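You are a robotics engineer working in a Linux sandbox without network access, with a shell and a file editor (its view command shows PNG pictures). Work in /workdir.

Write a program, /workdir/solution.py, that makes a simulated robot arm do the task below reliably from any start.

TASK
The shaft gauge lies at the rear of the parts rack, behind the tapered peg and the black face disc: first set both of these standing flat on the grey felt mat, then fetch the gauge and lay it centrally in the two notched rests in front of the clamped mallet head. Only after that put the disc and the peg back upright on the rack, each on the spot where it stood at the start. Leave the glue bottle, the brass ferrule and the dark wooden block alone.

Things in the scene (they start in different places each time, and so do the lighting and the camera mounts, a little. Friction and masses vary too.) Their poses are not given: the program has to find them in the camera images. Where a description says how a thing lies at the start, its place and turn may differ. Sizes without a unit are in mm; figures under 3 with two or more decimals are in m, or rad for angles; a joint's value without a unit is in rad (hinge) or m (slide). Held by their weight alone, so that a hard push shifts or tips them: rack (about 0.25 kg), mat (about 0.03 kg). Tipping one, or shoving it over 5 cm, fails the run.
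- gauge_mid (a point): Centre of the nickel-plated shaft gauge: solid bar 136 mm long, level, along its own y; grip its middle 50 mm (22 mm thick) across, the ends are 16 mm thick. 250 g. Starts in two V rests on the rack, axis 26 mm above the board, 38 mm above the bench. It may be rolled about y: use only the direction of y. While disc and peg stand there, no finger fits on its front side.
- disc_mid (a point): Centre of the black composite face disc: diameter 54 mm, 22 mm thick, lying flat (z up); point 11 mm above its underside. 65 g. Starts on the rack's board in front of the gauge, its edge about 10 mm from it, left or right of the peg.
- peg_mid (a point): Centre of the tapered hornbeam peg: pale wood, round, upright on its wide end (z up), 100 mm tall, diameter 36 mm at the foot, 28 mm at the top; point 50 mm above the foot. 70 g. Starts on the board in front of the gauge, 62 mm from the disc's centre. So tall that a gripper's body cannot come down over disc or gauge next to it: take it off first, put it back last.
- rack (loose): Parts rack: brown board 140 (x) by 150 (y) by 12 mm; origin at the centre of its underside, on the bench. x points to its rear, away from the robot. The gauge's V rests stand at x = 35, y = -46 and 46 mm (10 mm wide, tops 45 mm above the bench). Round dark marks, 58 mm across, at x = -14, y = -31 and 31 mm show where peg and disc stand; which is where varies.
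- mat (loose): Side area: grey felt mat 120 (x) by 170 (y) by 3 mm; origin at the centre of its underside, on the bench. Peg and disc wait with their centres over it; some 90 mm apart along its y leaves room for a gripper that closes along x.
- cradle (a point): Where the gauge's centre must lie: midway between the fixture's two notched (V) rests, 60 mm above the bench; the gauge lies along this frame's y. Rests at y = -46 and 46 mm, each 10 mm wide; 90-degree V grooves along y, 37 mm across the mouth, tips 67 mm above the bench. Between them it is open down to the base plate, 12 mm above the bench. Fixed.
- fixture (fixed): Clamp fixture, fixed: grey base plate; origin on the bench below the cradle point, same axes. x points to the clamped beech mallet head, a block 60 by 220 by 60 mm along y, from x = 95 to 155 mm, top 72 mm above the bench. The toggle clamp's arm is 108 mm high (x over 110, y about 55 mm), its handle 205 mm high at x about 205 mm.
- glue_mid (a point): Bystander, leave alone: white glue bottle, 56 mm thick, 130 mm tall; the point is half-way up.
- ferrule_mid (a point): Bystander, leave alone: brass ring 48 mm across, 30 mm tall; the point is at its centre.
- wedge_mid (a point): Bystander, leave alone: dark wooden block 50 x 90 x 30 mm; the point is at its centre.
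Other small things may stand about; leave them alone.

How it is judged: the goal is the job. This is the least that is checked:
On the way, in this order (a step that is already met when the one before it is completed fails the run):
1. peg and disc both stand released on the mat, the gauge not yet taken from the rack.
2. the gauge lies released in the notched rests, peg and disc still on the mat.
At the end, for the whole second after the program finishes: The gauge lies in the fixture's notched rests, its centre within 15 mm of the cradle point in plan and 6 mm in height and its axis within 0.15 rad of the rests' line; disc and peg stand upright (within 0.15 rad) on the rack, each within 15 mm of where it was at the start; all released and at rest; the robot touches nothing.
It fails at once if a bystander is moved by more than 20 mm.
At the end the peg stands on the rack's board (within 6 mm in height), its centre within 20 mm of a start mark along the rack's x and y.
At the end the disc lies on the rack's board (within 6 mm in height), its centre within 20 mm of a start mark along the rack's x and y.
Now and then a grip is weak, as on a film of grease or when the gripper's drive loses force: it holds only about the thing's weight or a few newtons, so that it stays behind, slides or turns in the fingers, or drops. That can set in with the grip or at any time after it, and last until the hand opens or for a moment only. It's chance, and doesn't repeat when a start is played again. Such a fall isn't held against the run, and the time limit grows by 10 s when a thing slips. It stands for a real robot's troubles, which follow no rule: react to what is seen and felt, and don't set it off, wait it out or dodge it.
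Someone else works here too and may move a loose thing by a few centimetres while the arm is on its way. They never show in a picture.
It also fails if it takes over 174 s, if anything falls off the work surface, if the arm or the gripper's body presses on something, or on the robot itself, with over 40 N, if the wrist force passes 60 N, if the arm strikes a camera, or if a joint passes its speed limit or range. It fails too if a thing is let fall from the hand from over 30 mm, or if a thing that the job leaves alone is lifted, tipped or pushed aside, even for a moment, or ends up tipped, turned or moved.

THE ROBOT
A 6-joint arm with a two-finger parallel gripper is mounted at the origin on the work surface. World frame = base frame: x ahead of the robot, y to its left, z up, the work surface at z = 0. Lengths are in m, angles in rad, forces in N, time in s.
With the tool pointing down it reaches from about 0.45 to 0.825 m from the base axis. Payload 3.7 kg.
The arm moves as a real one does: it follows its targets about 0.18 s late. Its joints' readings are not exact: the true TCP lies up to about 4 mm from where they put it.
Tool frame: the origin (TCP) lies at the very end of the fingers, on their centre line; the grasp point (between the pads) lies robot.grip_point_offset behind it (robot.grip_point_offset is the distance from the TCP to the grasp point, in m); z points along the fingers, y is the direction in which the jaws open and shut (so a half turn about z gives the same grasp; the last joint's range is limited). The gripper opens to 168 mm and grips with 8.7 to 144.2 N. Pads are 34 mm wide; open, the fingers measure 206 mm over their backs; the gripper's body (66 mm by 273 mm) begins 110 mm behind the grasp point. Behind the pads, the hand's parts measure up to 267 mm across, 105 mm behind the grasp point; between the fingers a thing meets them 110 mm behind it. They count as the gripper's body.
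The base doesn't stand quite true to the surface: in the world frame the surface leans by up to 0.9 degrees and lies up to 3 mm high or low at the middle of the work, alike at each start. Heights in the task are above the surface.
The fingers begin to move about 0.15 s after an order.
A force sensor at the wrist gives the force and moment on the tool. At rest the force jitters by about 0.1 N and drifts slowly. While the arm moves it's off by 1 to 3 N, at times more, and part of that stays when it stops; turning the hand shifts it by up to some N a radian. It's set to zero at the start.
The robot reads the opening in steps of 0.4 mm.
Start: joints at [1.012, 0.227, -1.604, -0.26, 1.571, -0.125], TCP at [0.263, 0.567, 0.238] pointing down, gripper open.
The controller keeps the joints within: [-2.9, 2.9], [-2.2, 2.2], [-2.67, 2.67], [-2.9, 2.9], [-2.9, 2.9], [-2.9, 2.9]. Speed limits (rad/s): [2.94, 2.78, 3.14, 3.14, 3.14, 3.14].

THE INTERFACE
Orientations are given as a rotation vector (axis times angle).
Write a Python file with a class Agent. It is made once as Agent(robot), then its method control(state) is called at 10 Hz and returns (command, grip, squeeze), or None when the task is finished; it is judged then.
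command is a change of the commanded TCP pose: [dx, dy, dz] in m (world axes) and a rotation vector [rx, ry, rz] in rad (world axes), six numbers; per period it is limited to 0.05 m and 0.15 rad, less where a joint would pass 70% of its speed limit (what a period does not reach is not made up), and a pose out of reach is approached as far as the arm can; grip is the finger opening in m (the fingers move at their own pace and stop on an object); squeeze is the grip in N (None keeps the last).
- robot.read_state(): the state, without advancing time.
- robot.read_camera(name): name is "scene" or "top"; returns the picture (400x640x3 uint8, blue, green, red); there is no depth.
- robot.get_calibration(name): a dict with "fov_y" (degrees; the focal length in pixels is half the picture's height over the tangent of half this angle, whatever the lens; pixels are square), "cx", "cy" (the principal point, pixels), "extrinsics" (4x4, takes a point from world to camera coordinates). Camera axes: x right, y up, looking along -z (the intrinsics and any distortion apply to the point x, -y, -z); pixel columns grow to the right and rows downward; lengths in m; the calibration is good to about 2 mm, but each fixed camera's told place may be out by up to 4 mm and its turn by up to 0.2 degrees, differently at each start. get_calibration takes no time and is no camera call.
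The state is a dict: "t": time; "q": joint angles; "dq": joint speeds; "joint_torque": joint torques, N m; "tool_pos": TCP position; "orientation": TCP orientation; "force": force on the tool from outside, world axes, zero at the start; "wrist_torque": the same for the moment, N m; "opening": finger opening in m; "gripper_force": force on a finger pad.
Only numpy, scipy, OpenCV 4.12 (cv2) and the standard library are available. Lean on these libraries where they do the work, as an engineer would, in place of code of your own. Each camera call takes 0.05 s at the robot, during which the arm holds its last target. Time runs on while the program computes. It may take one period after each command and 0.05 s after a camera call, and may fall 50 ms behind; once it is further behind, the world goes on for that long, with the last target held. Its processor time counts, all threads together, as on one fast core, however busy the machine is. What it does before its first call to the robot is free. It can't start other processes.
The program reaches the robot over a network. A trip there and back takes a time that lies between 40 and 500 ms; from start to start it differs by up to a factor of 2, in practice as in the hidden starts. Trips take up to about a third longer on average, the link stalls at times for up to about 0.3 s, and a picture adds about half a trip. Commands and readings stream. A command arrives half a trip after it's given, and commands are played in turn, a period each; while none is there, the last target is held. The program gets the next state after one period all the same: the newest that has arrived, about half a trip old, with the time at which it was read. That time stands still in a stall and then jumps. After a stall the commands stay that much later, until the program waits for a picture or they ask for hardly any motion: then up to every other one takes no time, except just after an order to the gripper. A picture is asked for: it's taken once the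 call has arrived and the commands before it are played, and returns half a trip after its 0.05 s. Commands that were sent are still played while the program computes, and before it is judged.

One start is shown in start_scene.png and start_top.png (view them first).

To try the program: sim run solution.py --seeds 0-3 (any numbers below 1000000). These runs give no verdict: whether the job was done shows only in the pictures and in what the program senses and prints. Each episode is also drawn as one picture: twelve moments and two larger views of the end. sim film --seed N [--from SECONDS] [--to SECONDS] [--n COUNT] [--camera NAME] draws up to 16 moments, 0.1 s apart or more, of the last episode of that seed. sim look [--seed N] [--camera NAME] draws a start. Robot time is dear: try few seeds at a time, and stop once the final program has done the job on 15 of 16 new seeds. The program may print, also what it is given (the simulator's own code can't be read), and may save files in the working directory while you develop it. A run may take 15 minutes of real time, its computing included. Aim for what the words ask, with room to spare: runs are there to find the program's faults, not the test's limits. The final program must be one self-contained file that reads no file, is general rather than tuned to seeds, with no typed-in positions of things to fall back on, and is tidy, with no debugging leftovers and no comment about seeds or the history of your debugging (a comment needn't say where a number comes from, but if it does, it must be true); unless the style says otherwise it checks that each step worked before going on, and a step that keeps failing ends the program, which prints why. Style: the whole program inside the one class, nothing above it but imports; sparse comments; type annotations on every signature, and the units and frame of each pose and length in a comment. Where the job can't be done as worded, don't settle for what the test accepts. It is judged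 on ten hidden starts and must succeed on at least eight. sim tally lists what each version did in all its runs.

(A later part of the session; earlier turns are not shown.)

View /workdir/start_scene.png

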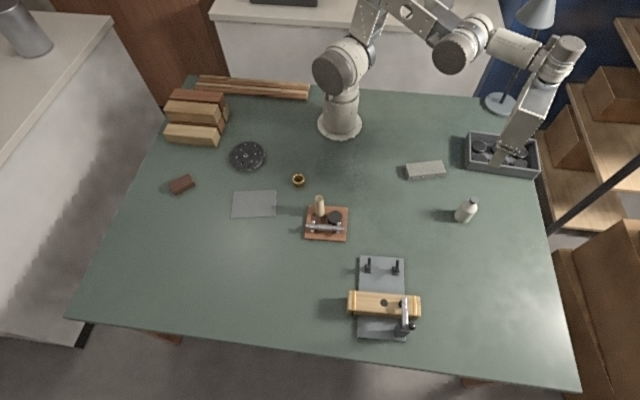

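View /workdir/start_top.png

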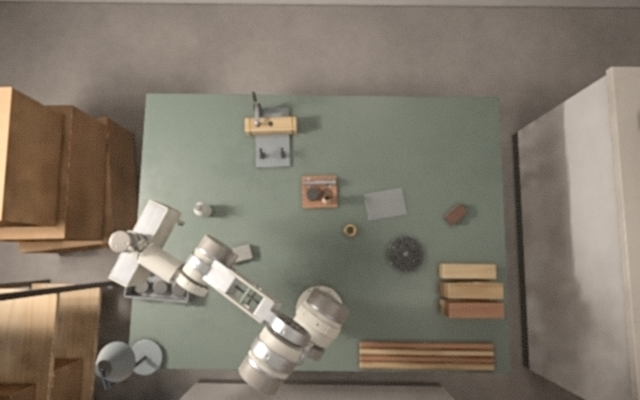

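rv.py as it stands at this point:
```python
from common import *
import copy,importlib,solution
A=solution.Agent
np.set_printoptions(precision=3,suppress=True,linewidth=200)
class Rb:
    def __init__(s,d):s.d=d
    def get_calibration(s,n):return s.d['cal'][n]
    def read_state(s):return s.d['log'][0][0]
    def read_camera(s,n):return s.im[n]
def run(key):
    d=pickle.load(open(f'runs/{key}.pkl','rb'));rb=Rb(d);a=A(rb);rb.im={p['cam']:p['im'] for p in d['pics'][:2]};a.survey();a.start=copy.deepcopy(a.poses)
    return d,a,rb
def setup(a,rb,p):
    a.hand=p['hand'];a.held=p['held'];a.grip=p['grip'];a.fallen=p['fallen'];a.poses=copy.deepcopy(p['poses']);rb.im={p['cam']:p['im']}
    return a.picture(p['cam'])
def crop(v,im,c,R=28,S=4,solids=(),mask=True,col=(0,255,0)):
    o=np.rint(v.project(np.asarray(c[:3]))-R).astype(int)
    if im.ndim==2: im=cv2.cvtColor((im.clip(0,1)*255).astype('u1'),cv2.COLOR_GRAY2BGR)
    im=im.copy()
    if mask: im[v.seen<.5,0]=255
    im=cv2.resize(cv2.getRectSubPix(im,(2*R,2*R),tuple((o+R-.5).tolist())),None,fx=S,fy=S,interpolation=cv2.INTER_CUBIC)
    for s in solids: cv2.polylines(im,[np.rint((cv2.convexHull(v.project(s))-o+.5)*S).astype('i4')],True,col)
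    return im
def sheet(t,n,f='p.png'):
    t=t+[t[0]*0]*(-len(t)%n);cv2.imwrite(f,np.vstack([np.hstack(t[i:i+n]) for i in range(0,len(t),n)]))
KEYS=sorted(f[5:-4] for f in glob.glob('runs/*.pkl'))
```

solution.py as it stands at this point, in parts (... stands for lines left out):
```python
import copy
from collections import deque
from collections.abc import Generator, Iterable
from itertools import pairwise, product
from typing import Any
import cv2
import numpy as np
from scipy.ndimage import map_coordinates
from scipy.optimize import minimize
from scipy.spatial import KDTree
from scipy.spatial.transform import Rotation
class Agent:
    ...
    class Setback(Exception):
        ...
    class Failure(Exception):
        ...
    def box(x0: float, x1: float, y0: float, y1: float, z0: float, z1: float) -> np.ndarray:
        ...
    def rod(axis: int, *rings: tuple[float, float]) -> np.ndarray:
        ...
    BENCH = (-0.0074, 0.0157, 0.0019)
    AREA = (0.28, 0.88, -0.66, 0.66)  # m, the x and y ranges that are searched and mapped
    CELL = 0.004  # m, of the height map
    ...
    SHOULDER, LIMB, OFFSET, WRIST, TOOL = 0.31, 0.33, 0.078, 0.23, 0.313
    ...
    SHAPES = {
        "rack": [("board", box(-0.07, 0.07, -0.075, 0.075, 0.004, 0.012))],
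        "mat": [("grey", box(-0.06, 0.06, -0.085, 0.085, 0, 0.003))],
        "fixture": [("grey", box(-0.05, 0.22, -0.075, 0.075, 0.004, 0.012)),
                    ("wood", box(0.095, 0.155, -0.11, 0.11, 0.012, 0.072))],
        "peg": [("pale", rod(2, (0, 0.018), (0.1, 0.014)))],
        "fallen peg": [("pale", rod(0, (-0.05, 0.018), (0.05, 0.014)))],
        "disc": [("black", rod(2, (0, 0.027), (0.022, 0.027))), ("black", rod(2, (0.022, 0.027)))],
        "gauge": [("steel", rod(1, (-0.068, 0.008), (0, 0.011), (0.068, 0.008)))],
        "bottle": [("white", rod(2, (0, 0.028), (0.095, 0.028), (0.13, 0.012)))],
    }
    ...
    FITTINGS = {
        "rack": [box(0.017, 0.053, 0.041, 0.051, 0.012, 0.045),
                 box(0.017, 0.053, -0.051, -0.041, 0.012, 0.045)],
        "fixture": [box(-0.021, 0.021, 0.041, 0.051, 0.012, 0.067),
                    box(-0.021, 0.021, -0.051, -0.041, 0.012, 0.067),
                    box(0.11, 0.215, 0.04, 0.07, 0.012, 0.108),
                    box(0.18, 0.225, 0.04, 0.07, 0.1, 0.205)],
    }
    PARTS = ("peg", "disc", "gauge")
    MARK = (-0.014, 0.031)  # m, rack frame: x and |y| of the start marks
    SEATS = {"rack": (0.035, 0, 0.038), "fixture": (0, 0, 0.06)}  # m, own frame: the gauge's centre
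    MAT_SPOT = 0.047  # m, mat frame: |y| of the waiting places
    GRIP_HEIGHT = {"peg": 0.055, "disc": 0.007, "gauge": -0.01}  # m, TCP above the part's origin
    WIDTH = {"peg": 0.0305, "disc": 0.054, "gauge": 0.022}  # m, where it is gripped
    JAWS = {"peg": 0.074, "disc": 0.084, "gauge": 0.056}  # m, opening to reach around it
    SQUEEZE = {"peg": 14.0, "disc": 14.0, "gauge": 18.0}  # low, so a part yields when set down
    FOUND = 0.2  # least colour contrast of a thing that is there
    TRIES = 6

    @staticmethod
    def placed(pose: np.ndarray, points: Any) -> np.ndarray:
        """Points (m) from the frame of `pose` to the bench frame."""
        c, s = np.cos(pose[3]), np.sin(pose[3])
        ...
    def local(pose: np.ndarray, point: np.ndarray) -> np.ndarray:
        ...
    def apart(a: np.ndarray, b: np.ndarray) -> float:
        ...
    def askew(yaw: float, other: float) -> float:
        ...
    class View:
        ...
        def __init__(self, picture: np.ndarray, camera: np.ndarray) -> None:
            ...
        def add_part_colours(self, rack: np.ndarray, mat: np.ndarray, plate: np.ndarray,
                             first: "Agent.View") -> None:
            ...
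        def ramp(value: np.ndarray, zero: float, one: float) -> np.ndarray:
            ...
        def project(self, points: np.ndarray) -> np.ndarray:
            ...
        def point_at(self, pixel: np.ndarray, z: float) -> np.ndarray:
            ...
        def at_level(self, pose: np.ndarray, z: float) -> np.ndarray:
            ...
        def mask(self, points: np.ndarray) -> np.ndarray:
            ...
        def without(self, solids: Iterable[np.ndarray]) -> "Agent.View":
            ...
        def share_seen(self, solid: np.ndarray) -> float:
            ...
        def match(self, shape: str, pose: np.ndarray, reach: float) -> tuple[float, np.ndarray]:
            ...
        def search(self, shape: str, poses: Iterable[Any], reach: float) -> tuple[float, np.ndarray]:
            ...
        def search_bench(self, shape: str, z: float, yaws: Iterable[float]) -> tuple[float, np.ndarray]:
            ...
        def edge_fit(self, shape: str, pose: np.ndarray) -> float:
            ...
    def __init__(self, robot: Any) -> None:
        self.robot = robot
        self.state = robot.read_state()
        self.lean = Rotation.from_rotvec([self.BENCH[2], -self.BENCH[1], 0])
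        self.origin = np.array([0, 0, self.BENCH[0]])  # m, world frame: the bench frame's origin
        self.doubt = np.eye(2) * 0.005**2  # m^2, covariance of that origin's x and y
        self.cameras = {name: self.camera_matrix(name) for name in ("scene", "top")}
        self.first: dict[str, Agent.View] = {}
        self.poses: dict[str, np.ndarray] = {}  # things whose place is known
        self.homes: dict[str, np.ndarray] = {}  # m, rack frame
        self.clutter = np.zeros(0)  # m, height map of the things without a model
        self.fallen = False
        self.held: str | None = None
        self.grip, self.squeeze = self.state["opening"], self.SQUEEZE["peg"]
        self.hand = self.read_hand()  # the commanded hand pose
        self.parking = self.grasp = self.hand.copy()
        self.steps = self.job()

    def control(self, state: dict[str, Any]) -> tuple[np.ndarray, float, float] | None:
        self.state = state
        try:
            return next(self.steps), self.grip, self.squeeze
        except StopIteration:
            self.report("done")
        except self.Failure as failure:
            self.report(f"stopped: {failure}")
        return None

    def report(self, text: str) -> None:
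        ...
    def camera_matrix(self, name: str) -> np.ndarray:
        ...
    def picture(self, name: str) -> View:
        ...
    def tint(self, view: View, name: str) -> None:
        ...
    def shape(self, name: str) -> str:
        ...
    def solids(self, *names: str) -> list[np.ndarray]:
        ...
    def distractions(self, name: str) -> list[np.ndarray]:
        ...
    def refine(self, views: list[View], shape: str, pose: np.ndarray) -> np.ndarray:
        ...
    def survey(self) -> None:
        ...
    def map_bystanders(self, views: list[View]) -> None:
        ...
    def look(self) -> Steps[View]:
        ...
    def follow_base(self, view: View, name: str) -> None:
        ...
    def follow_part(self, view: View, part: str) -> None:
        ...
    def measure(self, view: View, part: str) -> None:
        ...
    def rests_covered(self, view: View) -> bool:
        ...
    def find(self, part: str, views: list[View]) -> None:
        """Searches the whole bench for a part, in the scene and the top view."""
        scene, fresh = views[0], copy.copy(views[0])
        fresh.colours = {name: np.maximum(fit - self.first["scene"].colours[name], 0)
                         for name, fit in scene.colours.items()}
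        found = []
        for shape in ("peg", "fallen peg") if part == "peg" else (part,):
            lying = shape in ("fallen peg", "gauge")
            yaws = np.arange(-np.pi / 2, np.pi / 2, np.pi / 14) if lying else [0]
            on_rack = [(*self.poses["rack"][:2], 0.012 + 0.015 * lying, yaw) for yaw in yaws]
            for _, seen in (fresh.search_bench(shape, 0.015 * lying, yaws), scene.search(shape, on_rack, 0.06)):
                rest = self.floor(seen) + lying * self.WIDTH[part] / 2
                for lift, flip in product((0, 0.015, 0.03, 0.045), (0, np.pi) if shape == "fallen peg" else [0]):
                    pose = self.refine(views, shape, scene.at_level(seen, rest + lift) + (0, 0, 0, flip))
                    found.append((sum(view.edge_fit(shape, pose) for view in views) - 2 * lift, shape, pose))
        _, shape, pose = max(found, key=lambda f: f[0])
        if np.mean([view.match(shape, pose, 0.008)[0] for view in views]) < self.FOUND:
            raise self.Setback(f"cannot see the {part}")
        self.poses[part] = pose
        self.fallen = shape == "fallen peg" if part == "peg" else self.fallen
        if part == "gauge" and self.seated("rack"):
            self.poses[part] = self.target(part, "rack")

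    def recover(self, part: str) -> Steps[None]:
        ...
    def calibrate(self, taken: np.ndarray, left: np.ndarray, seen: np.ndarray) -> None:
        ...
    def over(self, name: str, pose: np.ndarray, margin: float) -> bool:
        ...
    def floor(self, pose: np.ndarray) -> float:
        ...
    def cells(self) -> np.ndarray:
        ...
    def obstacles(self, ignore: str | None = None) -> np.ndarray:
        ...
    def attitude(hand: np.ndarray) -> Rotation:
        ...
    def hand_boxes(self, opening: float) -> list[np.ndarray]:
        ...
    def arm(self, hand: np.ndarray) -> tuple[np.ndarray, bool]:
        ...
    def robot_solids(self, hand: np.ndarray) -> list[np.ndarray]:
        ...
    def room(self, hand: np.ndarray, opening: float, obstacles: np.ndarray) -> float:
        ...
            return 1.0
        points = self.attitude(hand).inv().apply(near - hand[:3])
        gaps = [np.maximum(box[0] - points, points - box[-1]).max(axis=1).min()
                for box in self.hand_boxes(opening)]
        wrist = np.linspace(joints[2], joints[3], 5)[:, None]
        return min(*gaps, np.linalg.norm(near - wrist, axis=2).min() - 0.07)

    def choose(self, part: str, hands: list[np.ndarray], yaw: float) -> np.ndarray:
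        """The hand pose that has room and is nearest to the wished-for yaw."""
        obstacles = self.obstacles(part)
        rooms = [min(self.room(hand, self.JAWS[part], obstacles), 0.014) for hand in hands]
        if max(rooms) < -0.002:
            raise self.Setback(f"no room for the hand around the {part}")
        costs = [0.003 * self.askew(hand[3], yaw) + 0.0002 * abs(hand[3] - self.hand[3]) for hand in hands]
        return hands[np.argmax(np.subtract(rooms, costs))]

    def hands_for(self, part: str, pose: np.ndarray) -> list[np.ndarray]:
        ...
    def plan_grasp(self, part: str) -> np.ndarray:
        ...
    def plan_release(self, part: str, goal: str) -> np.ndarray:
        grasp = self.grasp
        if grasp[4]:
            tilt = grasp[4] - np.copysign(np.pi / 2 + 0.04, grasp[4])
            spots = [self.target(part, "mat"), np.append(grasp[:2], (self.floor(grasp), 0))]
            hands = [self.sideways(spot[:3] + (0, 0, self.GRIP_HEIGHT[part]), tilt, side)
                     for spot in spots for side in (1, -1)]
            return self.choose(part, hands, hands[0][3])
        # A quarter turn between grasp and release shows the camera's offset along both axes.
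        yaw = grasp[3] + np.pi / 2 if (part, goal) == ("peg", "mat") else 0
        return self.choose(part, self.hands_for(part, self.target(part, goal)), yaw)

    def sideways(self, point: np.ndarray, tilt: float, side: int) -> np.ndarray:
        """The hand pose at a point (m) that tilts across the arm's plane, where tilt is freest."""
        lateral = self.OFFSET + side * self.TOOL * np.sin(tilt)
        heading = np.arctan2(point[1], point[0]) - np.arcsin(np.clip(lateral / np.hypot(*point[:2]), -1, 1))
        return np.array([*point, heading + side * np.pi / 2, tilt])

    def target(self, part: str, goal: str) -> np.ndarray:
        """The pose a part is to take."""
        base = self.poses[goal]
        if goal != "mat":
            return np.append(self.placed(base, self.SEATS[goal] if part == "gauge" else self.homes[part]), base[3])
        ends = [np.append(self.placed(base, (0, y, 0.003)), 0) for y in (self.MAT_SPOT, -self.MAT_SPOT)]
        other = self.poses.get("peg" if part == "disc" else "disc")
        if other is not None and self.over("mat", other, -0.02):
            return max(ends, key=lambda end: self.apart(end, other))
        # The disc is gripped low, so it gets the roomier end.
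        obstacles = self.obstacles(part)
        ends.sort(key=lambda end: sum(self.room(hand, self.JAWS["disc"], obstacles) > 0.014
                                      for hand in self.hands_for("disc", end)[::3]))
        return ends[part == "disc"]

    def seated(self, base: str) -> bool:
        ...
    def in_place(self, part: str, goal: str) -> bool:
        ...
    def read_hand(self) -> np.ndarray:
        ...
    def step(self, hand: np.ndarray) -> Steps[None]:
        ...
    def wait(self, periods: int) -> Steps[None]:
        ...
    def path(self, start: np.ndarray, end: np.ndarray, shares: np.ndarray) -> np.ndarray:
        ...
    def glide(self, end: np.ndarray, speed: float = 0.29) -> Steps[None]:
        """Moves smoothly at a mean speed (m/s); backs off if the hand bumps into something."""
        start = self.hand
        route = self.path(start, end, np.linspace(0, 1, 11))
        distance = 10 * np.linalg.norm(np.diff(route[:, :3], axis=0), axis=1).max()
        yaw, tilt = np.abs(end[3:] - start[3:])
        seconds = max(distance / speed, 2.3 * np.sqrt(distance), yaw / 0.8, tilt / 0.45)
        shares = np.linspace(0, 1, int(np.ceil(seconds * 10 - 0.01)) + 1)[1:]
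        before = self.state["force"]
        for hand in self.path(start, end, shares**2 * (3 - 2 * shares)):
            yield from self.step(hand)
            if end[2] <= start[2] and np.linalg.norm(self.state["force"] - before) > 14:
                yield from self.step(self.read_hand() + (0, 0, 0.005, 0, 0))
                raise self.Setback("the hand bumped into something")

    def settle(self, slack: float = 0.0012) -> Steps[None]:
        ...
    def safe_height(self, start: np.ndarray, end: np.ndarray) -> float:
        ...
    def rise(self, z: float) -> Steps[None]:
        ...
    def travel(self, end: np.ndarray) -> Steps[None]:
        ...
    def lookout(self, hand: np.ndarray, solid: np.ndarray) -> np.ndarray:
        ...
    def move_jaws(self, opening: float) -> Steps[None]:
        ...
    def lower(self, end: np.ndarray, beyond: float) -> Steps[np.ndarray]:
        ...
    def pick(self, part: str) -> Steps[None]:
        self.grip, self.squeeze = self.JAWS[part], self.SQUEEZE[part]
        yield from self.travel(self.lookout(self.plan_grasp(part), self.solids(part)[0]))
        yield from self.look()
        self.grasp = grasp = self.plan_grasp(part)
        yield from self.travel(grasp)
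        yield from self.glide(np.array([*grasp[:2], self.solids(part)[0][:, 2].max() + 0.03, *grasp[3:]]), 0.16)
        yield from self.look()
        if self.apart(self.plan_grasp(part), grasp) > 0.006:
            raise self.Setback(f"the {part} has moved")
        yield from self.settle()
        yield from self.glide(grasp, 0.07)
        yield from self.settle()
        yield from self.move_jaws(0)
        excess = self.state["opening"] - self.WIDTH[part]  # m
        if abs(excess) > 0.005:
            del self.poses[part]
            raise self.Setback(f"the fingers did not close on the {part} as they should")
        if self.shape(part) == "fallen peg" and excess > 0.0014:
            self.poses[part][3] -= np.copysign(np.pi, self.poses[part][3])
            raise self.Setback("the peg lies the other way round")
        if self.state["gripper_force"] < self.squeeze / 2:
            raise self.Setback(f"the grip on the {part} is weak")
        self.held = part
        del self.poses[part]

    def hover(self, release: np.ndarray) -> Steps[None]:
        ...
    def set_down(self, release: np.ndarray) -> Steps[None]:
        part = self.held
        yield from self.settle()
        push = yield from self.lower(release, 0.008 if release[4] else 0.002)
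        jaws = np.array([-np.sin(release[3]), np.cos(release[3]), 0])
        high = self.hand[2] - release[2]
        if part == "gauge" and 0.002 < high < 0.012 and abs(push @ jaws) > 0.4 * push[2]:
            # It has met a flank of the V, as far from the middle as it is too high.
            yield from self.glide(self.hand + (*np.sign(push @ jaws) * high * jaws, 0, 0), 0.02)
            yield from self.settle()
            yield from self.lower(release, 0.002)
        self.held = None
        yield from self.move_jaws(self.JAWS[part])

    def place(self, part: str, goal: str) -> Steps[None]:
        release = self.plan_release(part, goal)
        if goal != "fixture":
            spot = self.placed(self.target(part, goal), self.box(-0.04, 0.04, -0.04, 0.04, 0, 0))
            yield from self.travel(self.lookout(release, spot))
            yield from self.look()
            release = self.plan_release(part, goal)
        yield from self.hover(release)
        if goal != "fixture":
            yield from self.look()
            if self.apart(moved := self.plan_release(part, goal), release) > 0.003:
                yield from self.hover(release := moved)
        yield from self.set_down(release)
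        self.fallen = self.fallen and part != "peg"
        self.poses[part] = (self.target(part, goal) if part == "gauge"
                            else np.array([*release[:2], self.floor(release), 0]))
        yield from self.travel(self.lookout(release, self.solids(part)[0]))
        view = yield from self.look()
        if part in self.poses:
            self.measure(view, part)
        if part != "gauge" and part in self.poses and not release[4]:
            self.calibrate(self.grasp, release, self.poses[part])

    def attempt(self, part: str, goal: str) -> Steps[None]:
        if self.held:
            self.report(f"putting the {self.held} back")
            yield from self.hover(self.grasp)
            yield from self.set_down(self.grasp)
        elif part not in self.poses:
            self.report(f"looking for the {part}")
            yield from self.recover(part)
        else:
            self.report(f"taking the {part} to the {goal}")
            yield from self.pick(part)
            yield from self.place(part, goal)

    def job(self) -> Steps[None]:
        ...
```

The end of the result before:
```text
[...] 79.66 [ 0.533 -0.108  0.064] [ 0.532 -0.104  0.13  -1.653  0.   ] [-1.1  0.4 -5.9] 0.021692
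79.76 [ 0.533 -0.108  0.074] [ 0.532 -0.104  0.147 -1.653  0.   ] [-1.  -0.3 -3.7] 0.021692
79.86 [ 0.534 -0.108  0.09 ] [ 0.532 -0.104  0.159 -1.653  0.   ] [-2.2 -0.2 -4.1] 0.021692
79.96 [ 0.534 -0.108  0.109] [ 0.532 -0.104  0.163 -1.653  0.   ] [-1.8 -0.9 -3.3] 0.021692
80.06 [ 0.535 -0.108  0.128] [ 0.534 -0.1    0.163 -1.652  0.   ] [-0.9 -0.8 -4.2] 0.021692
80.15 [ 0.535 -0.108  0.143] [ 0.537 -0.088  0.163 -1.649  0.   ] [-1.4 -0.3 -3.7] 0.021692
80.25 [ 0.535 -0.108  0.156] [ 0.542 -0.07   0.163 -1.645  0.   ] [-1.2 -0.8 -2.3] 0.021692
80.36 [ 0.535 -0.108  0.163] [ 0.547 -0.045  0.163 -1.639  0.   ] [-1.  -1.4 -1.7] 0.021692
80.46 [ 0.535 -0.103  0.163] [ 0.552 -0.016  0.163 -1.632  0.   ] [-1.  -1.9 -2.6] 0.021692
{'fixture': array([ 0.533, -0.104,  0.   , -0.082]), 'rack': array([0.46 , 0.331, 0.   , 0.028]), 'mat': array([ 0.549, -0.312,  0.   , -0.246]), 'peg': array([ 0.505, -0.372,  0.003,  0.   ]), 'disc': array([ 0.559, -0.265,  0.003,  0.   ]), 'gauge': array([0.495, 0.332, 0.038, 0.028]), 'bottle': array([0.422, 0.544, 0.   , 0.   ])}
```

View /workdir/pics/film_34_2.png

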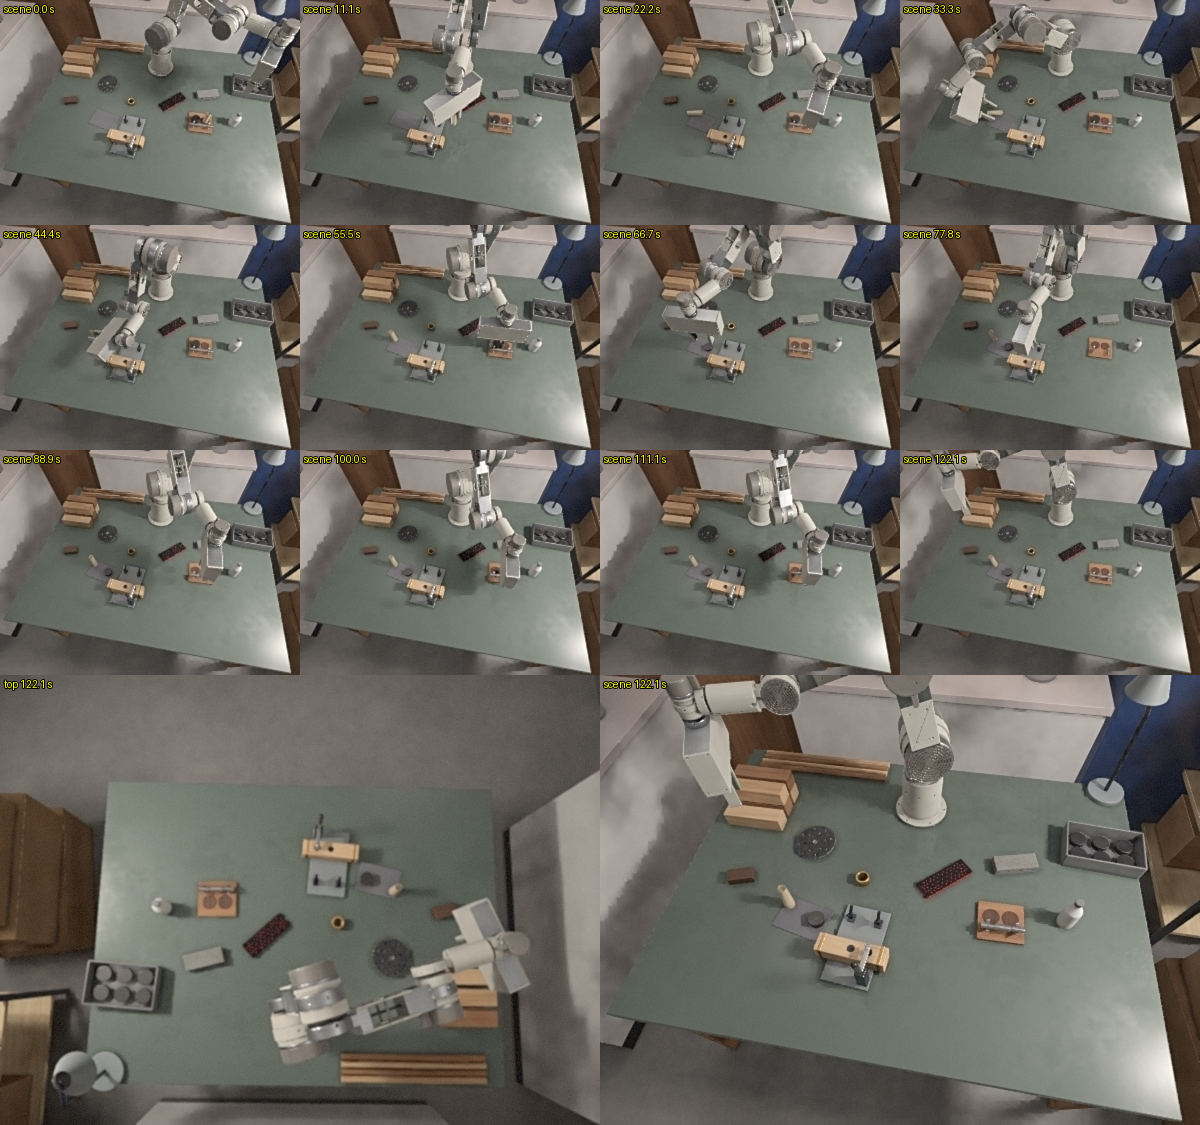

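```bash
cd /workdir; python3 - <<'E'
exec(open('ed.py').read())
rep("np.linalg.norm(self.state[\"force\"] - before) > 14","np.linalg.norm(self.state[\"force\"]) > before + 14")
rep('''        before = self.state["force"]
''','''        before = np.linalg.norm(self.state["force"])
''')
rep('''            yield from self.glide(self.hand + (*np.sign(push @ jaws) * high * jaws, 0, 0), 0.02)
''','''            shift = np.sign(push @ jaws) * high * jaws + (0, 0, 0.001)
            yield from self.glide(self.hand + (*shift, 0, 0), 0.02)
''')
rep('''if (part, goal) == ("peg", "mat") else 0''','''if goal == "mat" and self.doubt.diagonal().max() > 0.004**2 else 0''')
save()
E
(cat x2.py; echo "SALT=0;HMIN=.013;DROPS=[('disc','mat'),('gauge','fixture')]") > x3.py; python3 mkdbg.py dbg.py x3.py; sim run dbg.py --seeds 11-13 | grep -v -E "miss|final"
(cat x2.py; echo "SALT=1;HMIN=.013;DROPS=[('peg','rack')]") > x3.py; python3 mkdbg.py dbg.py x3.py; sim run dbg.py --seeds 14-17 | grep -v -E "miss|final"
```

```text
seed 11: ran (127.02 s, 2.89 s of it while the program computed)
  peaks (forces smoothed over 0.04 s; joint_speed as a share of its limit): {'wrist_N': 17.57, 'joint_speed': 0.35}
  printed:
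    key 67626
       {'fixture': [0.414, -0.358, 0.0, 0.006], 'rack': [0.583, 0.326, 0.0, -0.369], 'mat': [0.648, -0.108, 0.0, -0.184], 'bottle': [0.295, 0.458, 0.0, 0.0]} {'peg': [-13.3, 33.4], 'disc': [-8.4, -32.9]} [-0.6738  0.4953 -7.4   ]
    0.0 s: taking the peg to the mat
       touch [-0.7  0.5  3.6] dz 0.2 width 30.3
    18.6 s: taking the disc to the mat
       TEST drop disc [0.511 0.343 0.027 1.352 0.2  ]
    31.3 s: TEST slip
    32.0 s: looking for the disc
    37.8 s: found the disc at [0.493 0.35  0.    0.   ]
    37.8 s: taking the disc to the mat
       touch [0.1 1.3 3.4] dz -0.5 width 53.9
    57.4 s: taking the gauge to the fixture
       TEST drop gauge [0.398 0.265 0.02  1.463 0.   ]
    68.4 s: TEST slip
    69.2 s: looking for the gauge
    74.8 s: found the gauge at [ 0.396  0.263  0.011 -0.111]
    74.8 s: taking the gauge to the fixture
       touch [-3.5  2.4  9.6] dz 5.5 width 21.7
       axial -4
    92.4 s: taking the disc to the rack
       touch [-0.8 -1.2  3.7] dz 0.4 width 53.5
    110.0 s: taking the peg to the rack
       touch [-0.3 -0.3  3.3] dz 0.2 width 30.3
    125.4 s: done
    cpu 5.9
seed 12: ran (117.94 s, 2.92 s of it while the program computed)
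  peaks (forces smoothed over 0.04 s; joint_speed as a share of its limit): {'wrist_N': 17.01, 'joint_speed': 0.52}
  printed:
    key 97882
       {'fixture': [0.622, 0.346, 0.0, 0.005], 'rack': [0.671, 0.014, 0.0, -0.243], 'mat': [0.597, -0.198, 0.0, -0.195], 'bottle': [0.498, 0.583, 0.0, 0.0]} {'peg': [-21.4, -38.5], 'disc': [-13.1, 29.9]} [-0.2424  1.3998 -7.4   ]
    0.0 s: taking the peg to the mat
       touch [-1.5  0.2  5.2] dz -0.3 width 30.3
    20.6 s: taking the disc to the mat
       TEST drop disc [ 0.617  0.156  0.027 -1.264  0.2  ]
    31.6 s: TEST slip
    32.3 s: looking for the disc
    37.1 s: found the disc at [0.617 0.157 0.    0.   ]
    37.1 s: taking the disc to the mat
       touch [-0.9  0.3  3.6] dz 0.3 width 53.5
    55.6 s: taking the gauge to the fixture
       TEST drop gauge [ 0.417 -0.261  0.02  -0.105  0.   ]
    62.7 s: the gauge slipped from the fingers
    63.7 s: looking for the gauge
    67.5 s: found the gauge at [ 0.705  0.006  0.038 -0.243]
    67.5 s: taking the gauge to the fixture
       touch [2.  0.1 3.5] dz 1.0 width 21.7
       axial 0
    84.5 s: taking the disc to the rack
       touch [-1.9  0.1  9.4] dz 0.1 width 53.5
    101.6 s: taking the peg to the rack
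       touch [-1.5 -0.   5.2] dz -0.0 width 30.3
    116.2 s: done
    cpu 6.0
seed 13: ran (130.47 s, 3.43 s of it while the program computed)
  peaks (forces smoothed over 0.04 s; joint_speed as a share of its limit): {'wrist_N': 44.9, 'joint_speed': 0.62}; upsets: ['mat was moved 32 mm at 11.3 s']
  printed:
    key 46567
       {'fixture': [0.458, 0.323, 0.0, 0.075], 'rack': [0.609, 0.037, 0.0, 0.238], 'mat': [0.402, -0.243, 0.0, -0.249], 'bottle': [0.423, 0.57, 0.0, 0.0]} {'peg': [-12.6, 32.8], 'disc': [-14.1, -30.1]} [ 2.7637  0.4788 -7.4   ]
    0.0 s: taking the peg to the mat
       12.6 moved mat [-17.2 -26.2   0.   -9. ] hand [ 0.36 -0.31  0.15 -1.59  0.  ]
       touch [-0.9  0.3  3.4] dz 0.1 width 30.3
    20.4 s: taking the disc to the mat
       TEST drop disc [ 0.486 -0.234  0.027 -0.213  0.2  ]
    32.7 s: TEST slip
    33.4 s: looking for the disc
    38.6 s: found the disc at [ 0.486 -0.234  0.     0.   ]
    38.6 s: taking the disc to the mat
       touch [-1.3  0.7  3.8] dz 0.4 width 53.5
    55.0 s: taking the gauge to the fixture
       TEST drop gauge [0.501 0.011 0.02  1.099 0.   ]
    65.8 s: TEST slip
    66.8 s: looking for the gauge
    70.5 s: found the gauge at [ 0.474  0.029  0.026 -0.428]
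    70.5 s: taking the gauge to the fixture
    78.2 s: the fingers did not close on the gauge as they should
    79.1 s: looking for the gauge
    82.8 s: found the gauge at [ 0.474  0.027  0.023 -0.446]
    82.8 s: taking the gauge to the fixture
       touch [-19.1  -6.9  24.2] dz 12.7 width 18.7
       axial 2
    97.6 s: taking the disc to the rack
       touch [-1.7  0.8  7.3] dz 0.0 width 53.5
    114.0 s: taking the peg to the rack
       touch [-0.5  0.5  4.3] dz -0.1 width 30.3
    128.8 s: done
    cpu 6.7
seed 11 drawn, picture: /workdir/pics/film_37_11.png
seed 12 drawn, picture: /workdir/pics/film_37_12.png
seed 13 drawn, picture: /workdir/pics/film_37_13.png
3 run
seed 14: ran (133.0 s, 2.65 s of it while the program computed)
  peaks (forces smoothed over 0.04 s; joint_speed as a share of its limit): {'wrist_N': 16.64, 'joint_speed': 0.57}
  printed:
    key 59905
       {'fixture': [0.59, 0.396, 0.0, -0.099], 'rack': [0.478, -0.236, 0.0, 0.348], 'mat': [0.447, 0.115, 0.0, 0.114], 'bottle': [0.415, 0.513, 0.0, 0.0]} {'peg': [-14.7, 29.8], 'disc': [-10.7, -30.0]} [ 0.0541 -0.2568 -7.4   ]
    0.0 s: taking the peg to the mat
       touch [-1.2  0.2  4.9] dz 0.2 width 30.3
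    19.9 s: taking the disc to the mat
       touch [-1.2  0.7  4.2] dz 0.5 width 53.5
    36.3 s: taking the gauge to the fixture
       touch [ 2.1 -0.3  3.3] dz 4.9 width 21.7
       touch [-0.8 -0.4  3.1] dz 0.1 width 21.7
       axial 4
    53.6 s: taking the disc to the rack
       touch [-0.5  0.9  7.3] dz 0.4 width 53.5
    70.0 s: taking the peg to the rack
       TEST drop peg [ 0.475  0.065  0.065  0.741 -0.5  ]
    81.6 s: TEST slip
    82.5 s: looking for the peg
    87.3 s: found the fallen peg at [ 0.788 -0.022  0.015  1.531]
    87.3 s: taking the peg to the rack
       touch [-0.1 -0.2  3.6] dz 4.0 width 29.9
    114.7 s: taking the peg to the rack
       touch [-0.8  0.6  4.7] dz 0.2 width 30.3
    131.3 s: done
    cpu 6.5
seed 15: ran (112.36 s, 2.61 s of it while the program computed)
  peaks (forces smoothed over 0.04 s; joint_speed as a share of its limit): {'wrist_N': 17.42, 'joint_speed': 0.45}
  printed:
    key 40415
       {'fixture': [0.609, -0.313, 0.0, 0.076], 'rack': [0.56, 0.33, 0.0, -0.181], 'mat': [0.475, -0.008, 0.0, -0.074], 'bottle': [0.447, 0.557, 0.0, 0.0]} {'peg': [-14.1, -29.8], 'disc': [-10.2, 30.3]} [ 0.1199  0.7761 -7.4   ]
    0.0 s: taking the peg to the mat
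       touch [-1.   0.3  6.6] dz 0.2 width 30.3
    18.1 s: taking the disc to the mat
       touch [-1.8  0.1  8.1] dz 0.7 width 53.5
    33.8 s: taking the gauge to the fixture
       touch [ 2.2 -0.   3.3] dz 0.9 width 21.7
       axial -6
    49.6 s: taking the disc to the rack
       touch [-0.8 -0.6  5.8] dz 0.3 width 53.5
    66.0 s: taking the peg to the rack
       TEST drop peg [ 0.641  0.073  0.062  0.245 -0.5  ]
    77.2 s: TEST slip
    78.0 s: looking for the peg
    82.8 s: found the fallen peg at [0.679 0.085 0.015 0.25 ]
    82.8 s: taking the peg to the rack
    91.3 s: no room for the hand around the peg
    91.3 s: putting the peg back
       touch [-1.5  0.   5.2] dz 0.2 width 30.3
    97.6 s: looking for the peg
    102.4 s: found the fallen peg at [0.68  0.086 0.015 0.257]
    102.4 s: taking the peg to the rack
    111.0 s: no room for the hand around the peg
    111.0 s: stopped: cannot get the peg onto the rack
    cpu 6.2
seed 16: ran (126.73 s, 2.96 s of it while the program computed)
  peaks (forces smoothed over 0.04 s; joint_speed as a share of its limit): {'wrist_N': 12.71, 'joint_speed': 0.38}; upsets: ['mat was moved 20 mm at 11.8 s']
  printed:
    key 55973
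       {'fixture': [0.612, 0.379, 0.0, 0.041], 'rack': [0.496, -0.036, 0.0, -0.061], 'mat': [0.587, -0.335, 0.0, 0.174], 'bottle': [0.473, 0.518, 0.0, 0.0]} {'peg': [-27.0, 44.0], 'disc': [-10.0, -30.7]} [-0.9214 -4.1755 -7.4   ]
    0.0 s: taking the peg to the mat
       12.9 moved mat [19.3 -3.8  0.  -7.5] hand [ 0.55 -0.31  0.15 -1.5   0.  ]
       touch [-0.6  0.   4. ] dz -0.1 width 30.3
    20.3 s: taking the disc to the mat
       touch [-1.2  0.6  4.6] dz -0.0 width 53.5
    36.2 s: taking the gauge to the fixture
       touch [ 2.  -0.1  3.6] dz 1.4 width 21.7
       axial 6
    51.7 s: taking the disc to the rack
       touch [-0.9 -0.2  5.4] dz 0.7 width 53.5
    68.7 s: taking the peg to the rack
       TEST drop peg [ 0.48  -0.226  0.062  1.89  -0.5  ]
    80.6 s: TEST slip
    81.5 s: looking for the peg
    87.2 s: found the fallen peg at [ 0.468 -0.189  0.015  1.873]
    87.2 s: taking the peg to the rack
       touch [-0.6  0.5  4.3] dz 0.2 width 30.7
    111.4 s: taking the peg to the rack
       touch [-0.3  0.7  3.1] dz 0.2 width 30.3
    125.1 s: done
    cpu 6.6
seed 17: ran (128.57 s, 2.98 s of it while the program computed)
  peaks (forces smoothed over 0.04 s; joint_speed as a share of its limit): {'wrist_N': 20.65, 'joint_speed': 0.55}
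  printed:
    key 36326
       {'fixture': [0.4, -0.346, 0.0, 0.028], 'rack': [0.474, 0.225, 0.0, 0.023], 'mat': [0.491, -0.054, 0.0, 0.058], 'bottle': [0.398, 0.505, 0.0, 0.0]} {'peg': [-16.9, 30.9], 'disc': [-12.5, -32.0]} [-2.9325  2.4059 -7.4   ]
    0.0 s: taking the peg to the mat
       touch [-0.9  0.6  3.3] dz -0.1 width 30.3
    20.1 s: taking the disc to the mat
       touch [-1.2  0.6  4.7] dz 0.2 width 53.5
    36.8 s: taking the gauge to the fixture
       touch [-2.5  2.3  9. ] dz -0.1 width 21.7
       axial 0
    52.9 s: taking the disc to the rack
       touch [-0.7 -0.   4.9] dz 0.2 width 53.5
    69.3 s: taking the peg to the rack
       TEST drop peg [ 0.532 -0.084  0.065  0.484  0.5  ]
    79.9 s: TEST slip
    80.7 s: looking for the peg
    85.6 s: found the fallen peg at [ 0.493 -0.104  0.018  3.591]
    85.6 s: taking the peg to the rack
       touch [-0.5 -0.6  3.3] dz 1.2 width 30.3
    111.0 s: taking the peg to the rack
       touch [-0.7 -0.8  3.6] dz -0.1 width 30.3
    126.8 s: done
    cpu 6.6
seed 14 drawn, picture: /workdir/pics/film_41_14.png
seed 15 drawn, picture: /workdir/pics/film_41_15.png
seed 16 drawn, picture: /workdir/pics/film_41_16.png
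seed 17 drawn, picture: /workdir/pics/film_41_17.png
4 run
```

```bash
cd /workdir; python3 - <<'E'
from rv import *
T=[]
for k in('46567','67626'):
  d,a,rb=run(k)
  for i,p in enumerate(d['pics']):
    if p['cam']=='top' and p['t']>60:
        q=d['pics'][i-1];v=setup(a,rb,q);rb.im={'top':p['im']};t=a.picture('top');a.tint(v,'scene');a.tint(t,'top')
        a.find('gauge',[x.without(a.distractions('gauge')) for x in(v,t)]);g=a.poses['gauge'];print(g)
        for z in(.005,.011,.018,.026,.04):
            r=a.refine([v,t],'gauge',v.at_level(g,z));print('  ',z,r,v.edge_fit('gauge',r),t.edge_fit('gauge',r))
        T+=[crop(w,im,g,R=35,S=5,solids=a.solids('gauge'),mask=False) for w,im in((v,q['im']),(v,v.colours['steel']),(t,p['im']),(t,t.colours['steel']))]
  for st,h,g,held in d['log']:
    if np.linalg.norm(st['force'])>20: print(round(st['t'],1),h,st['force'],held)
sheet(T,4)
E
```

View /workdir/p.png

```text
[ 0.474  0.029  0.026 -0.428]
   0.005 [ 0.471  0.026  0.005 -0.424] 0.51194537 0.5084558
   0.011 [ 0.471  0.027  0.011 -0.415] 0.5835491 0.52208334
   0.018 [ 0.472  0.027  0.018 -0.418] 0.57900935 0.5231554
   0.026 [ 0.474  0.028  0.026 -0.423] 0.5182328 0.46038243
   0.04 [ 0.477  0.03   0.04  -0.534] 0.3086475 0.24613293
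[ 0.474  0.027  0.023 -0.446]
   0.005 [ 0.472  0.025  0.005 -0.436] 0.5179724 0.5560655
   0.011 [ 0.472  0.026  0.011 -0.438] 0.59473467 0.57239664
   0.018 [ 0.473  0.026  0.018 -0.442] 0.59070766 0.5730261
   0.026 [ 0.474  0.026  0.026 -0.444] 0.513528 0.5235536
   0.04 [ 0.476  0.026  0.04  -0.554] 0.29691815 0.3056585
95.0 [ 0.458  0.323  0.063 -1.496  0.   ] [-16.936  -6.454  22.073] gauge
95.1 [ 0.458  0.323  0.063 -1.496  0.   ] [-27.671  -9.571  34.319] None
95.2 [ 0.458  0.323  0.063 -1.496  0.   ] [-24.742  -6.973  30.461] None
95.3 [ 0.458  0.323  0.063 -1.496  0.   ] [-12.478  -0.618  18.186] None
[ 0.396  0.263  0.011 -0.111]
   0.005 [ 0.395  0.263  0.005 -0.12 ] 0.75014484 0.78664654
   0.011 [ 0.396  0.263  0.011 -0.111] 0.8764665 0.8398452
   0.018 [ 0.398  0.262  0.018 -0.112] 0.86843836 0.8380816
   0.026 [ 0.4    0.261  0.026 -0.116] 0.72371906 0.6795504
   0.04 [ 0.41   0.26   0.04  -0.097] 0.8156469 -0.15137738
```

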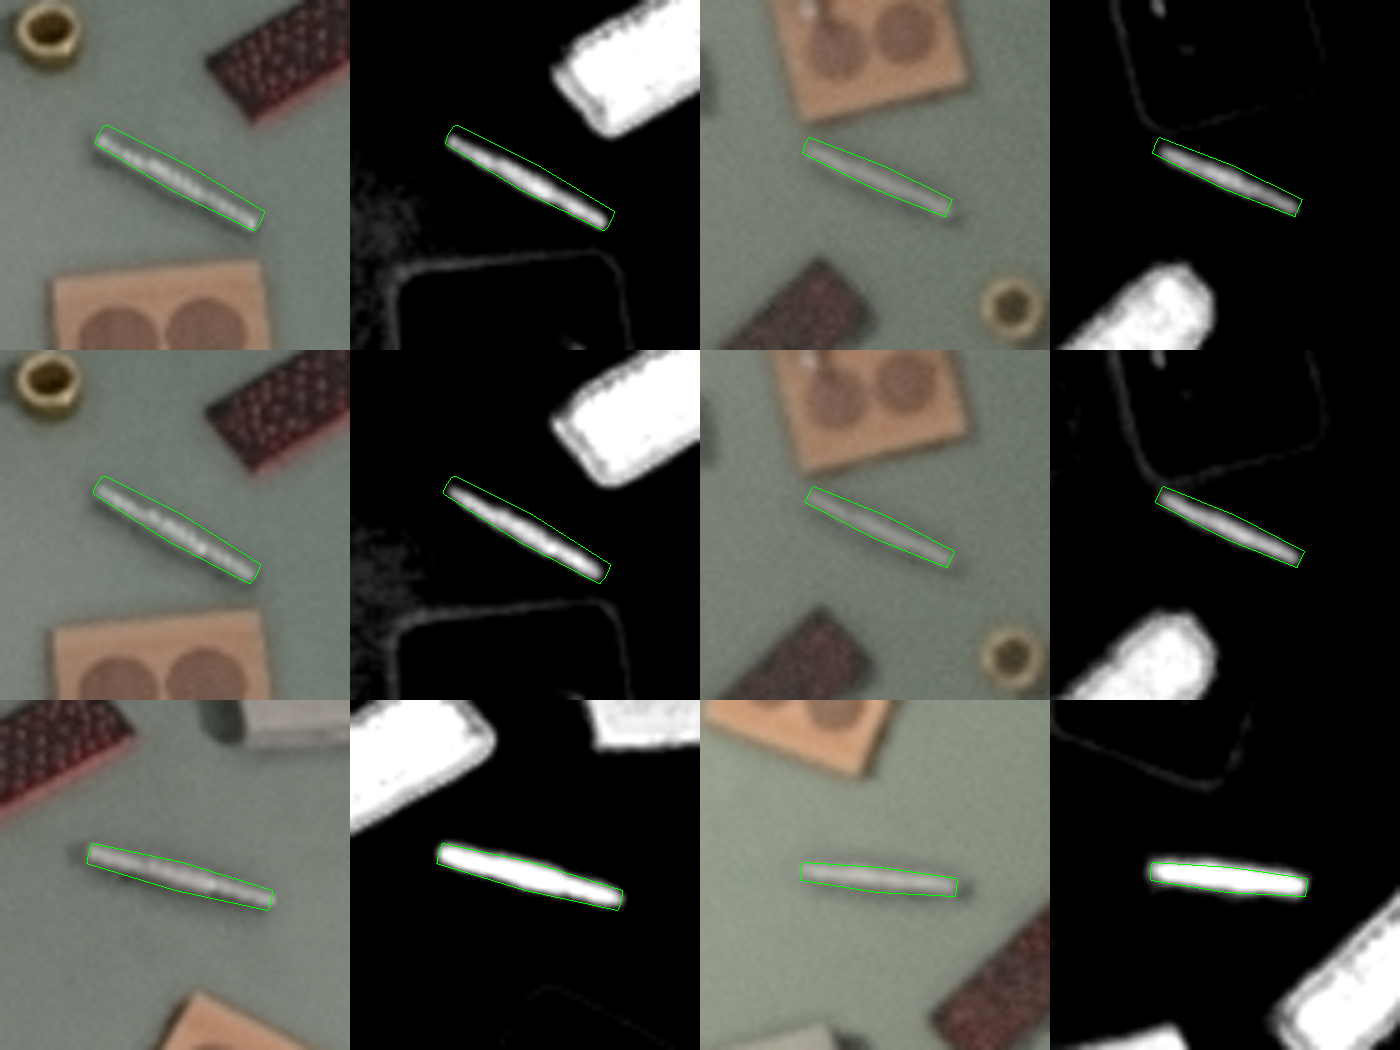

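```bash
cd /workdir; python3 - <<'E'
exec(open('ed.py').read())
rep('''                rest = self.floor(seen) +''','''                for _ in range(2):
                    seen = self.refine([scene], shape, scene.match(shape, seen, 0.02)[1])
                rest = self.floor(seen) +''')
rep("- 2 * lift, shape","- 4 * lift, shape")
rep('''    SQUEEZE = {"peg": 14.0, "disc": 14.0, "gauge": 18.0}  # low, so a part yields when set down
''','''    SQUEEZE = 14.0  # N, low so that a part yields in the fingers when it is set down
''')
rep('''self.grip, self.squeeze = self.state["opening"], self.SQUEEZE["peg"]''','''self.grip = self.state["opening"]  # m, commanded''')
rep("self.grip, self.squeeze = self.JAWS[part], self.SQUEEZE[part]","self.grip = self.JAWS[part]")
rep("self.grip, self.squeeze\n","self.grip, self.SQUEEZE\n")
rep("self.squeeze / 2","self.SQUEEZE / 2")
between("    def choose(","    def target(",'''    def choose(self, part: str, hands: list[np.ndarray]) -> np.ndarray:
        """The first hand pose with ample room, or else the one with most."""
        obstacles, rooms = self.obstacles(part), []
        for hand in hands:
            rooms.append(self.room(hand, self.JAWS[part], obstacles))
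            if rooms[-1] > 0.012:
                break
        if max(rooms) < -0.002:
            raise self.Setback(f"no room for the hand around the {part}")
        return hands[np.argmax(rooms)]

    def hands_for(self, part: str, pose: np.ndarray, wish: float = 0.0) -> list[np.ndarray]:
        """Upright hand poses that hold a part at `pose`, those nearest the yaw `wish` first."""
        z = max(pose[2] + self.GRIP_HEIGHT[part], self.floor(pose) + 0.005)
        if part == "gauge":
            yaws = pose[3] + np.pi * np.arange(-2.5, 2)
        else:
            yaws = self.poses["rack"][3] + np.pi / 24 * np.arange(-18, 19)
        yaws = sorted(yaws, key=lambda yaw: self.askew(yaw, wish) + 0.05 * abs(yaw - self.hand[3]))
        return [np.array([*pose[:2], z, yaw, 0]) for yaw in yaws if abs(yaw) < 2.1]

    def plan_grasp(self, part: str) -> np.ndarray:
        if part not in self.poses:
            raise self.Setback(f"the {part} is not where it was")
        pose = self.poses[part]
        if self.shape(part) != "fallen peg":
            return self.choose(part, self.hands_for(part, pose))
        # Taken aslant from its top end, the peg can be swung upright in one go.
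        at = self.placed(pose, (self.GRIP_HEIGHT[part] - 0.05, 0, 0.001))
        hands = [np.array([*at, pose[3] + turns * np.pi, tilt if turns % 2 else -tilt])
                 for tilt in (0.75, 0.6, 0.45, 0) for turns in range(-3, 3)]
        return self.choose(part, [hand - (0, 0, 0 if hand[4] else 0.01, 0, 0) for hand in hands])

    def plan_release(self, part: str, goal: str) -> np.ndarray:
        target = self.target(part, goal)
        if self.shape(part) != "fallen peg":
            # A quarter turn between grasp and release shows the camera's offset along both axes.
            turn = goal == "mat" and self.doubt.diagonal().max() > 0.004**2
            return self.choose(part, self.hands_for(part, target, self.grasp[3] + np.pi / 2 if turn else 0))
        if self.grasp[4]:
            tilt = self.grasp[4] - np.copysign(np.pi / 2 + 0.04, self.grasp[4])
            spots = [spot[:3] + (0, 0, self.GRIP_HEIGHT[part]) for spot in [target, *self.free_spots()]]
        else:  # no slanted grasp was possible: lay it down where one is
            tilt, spots = 0, [spot + (0, 0, 0.006) for spot in self.free_spots()]
        return self.choose(part, [self.sideways(spot, tilt, side) for spot in spots for side in (1, -1)])

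    def free_spots(self) -> list[np.ndarray]:
        """Points (m) on the bare bench well within reach, the most open first."""
        tree = KDTree(self.obstacles()[:, :2])
        spots = [np.array([r * np.cos(turn), r * np.sin(turn), 0])
                 for r, turn in product(np.linspace(0.48, 0.68, 5), np.linspace(-0.8, 0.8, 17))]
        gaps, _ = tree.query(np.array(spots)[:, :2])
        return [spots[i] for i in np.argsort(-gaps)[:12] if gaps[i] > 0.06]

    def sideways(self, point: np.ndarray, tilt: float, side: int) -> np.ndarray:
        """The hand pose at a point (m) that tilts across the arm's plane, where tilt is freest."""
        lateral = self.OFFSET + side * self.TOOL * np.sin(tilt)
        heading = np.arctan2(point[1], point[0]) - np.arcsin(np.clip(lateral / np.hypot(*point[:2]), -1, 1))
        return np.array([*point, heading + side * np.pi / 2, tilt])

''')
between("    def place(","    def attempt(",'''    def place(self, part: str, goal: str) -> Steps[None]:
        release = self.plan_release(part, goal)
        watch = goal != "fixture" and self.shape(part) != "fallen peg"
        if watch:
            spot = self.placed(self.target(part, goal), self.box(-0.04, 0.04, -0.04, 0.04, 0, 0))
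            yield from self.travel(self.lookout(release, spot))
            yield from self.look()
            release = self.plan_release(part, goal)
        yield from self.hover(release)
        if watch:
            yield from self.look()
            if self.apart(moved := self.plan_release(part, goal), release) > 0.003:
                yield from self.hover(release := moved)
        yield from self.set_down(release)
        if self.shape(part) == "fallen peg":
            if not release[4]:
                return
            self.fallen = False
        self.poses[part] = (self.target(part, goal) if part == "gauge"
                            else np.array([*release[:2], self.floor(release), 0]))
        yield from self.travel(self.lookout(release, self.solids(part)[0]))
        view = yield from self.look()
        if part in self.poses:
            self.measure(view, part)
        if watch and part in self.poses:
            self.calibrate(self.grasp, release, self.poses[part])

''')
rep("TRIES = 6","TRIES = 8")
save()
E
cat > t9.py <<'E'
from rv import *
import collections
for k in('46567',):
  d,a,rb=run(k)
  for i,p in enumerate(d['pics']):
    if p['cam']=='top' and p['t']>60:
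        q=d['pics'][i-1];v=setup(a,rb,q);rb.im={'top':p['im']};t=a.picture('top');a.tint(v,'scene');a.tint(t,'top')
        a.find('gauge',[x.without(a.distractions('gauge')) for x in(v,t)]);print(a.poses['gauge'])
rng=np.random.default_rng(0);C=collections.Counter()
for k in KEYS:
    d,a,rb=run(k);tree=solution.KDTree(a.obstacles('peg')[:,:2]);a.fallen=True
    for _ in range(12):
        r=rng.uniform(.42,.8);az=rng.uniform(-.8,.8);p=np.array([r*np.cos(az),r*np.sin(az),.015,rng.uniform(-1.57,4.7)])
        if tree.query(a.placed(p,[[-.04,0,0],[0,0,0],[.04,0,0]])[:,:2])[0].min()<.02: continue
        a.poses['peg']=p
        try:
            a.grasp=a.plan_grasp('peg');del a.poses['peg'];rel=a.plan_release('peg','mat');C[abs(a.grasp[4]),a.over('mat',rel,0)]+=1
        except A.Setback: C['no grasp' if 'peg' in a.poses else ('no release',abs(a.grasp[4]))]+=1
print(C)
E
OMP_NUM_THREADS=1 python3 t9.py
```

```text
[ 0.471  0.027  0.011 -0.418]
[ 0.472  0.026  0.011 -0.437]
Counter({(np.float64(0.75), True): 41, (np.float64(0.0), False): 31, (np.float64(0.6), True): 21, (np.float64(0.45), True): 18, 'no grasp': 7, (np.float64(0.45), False): 2})
```

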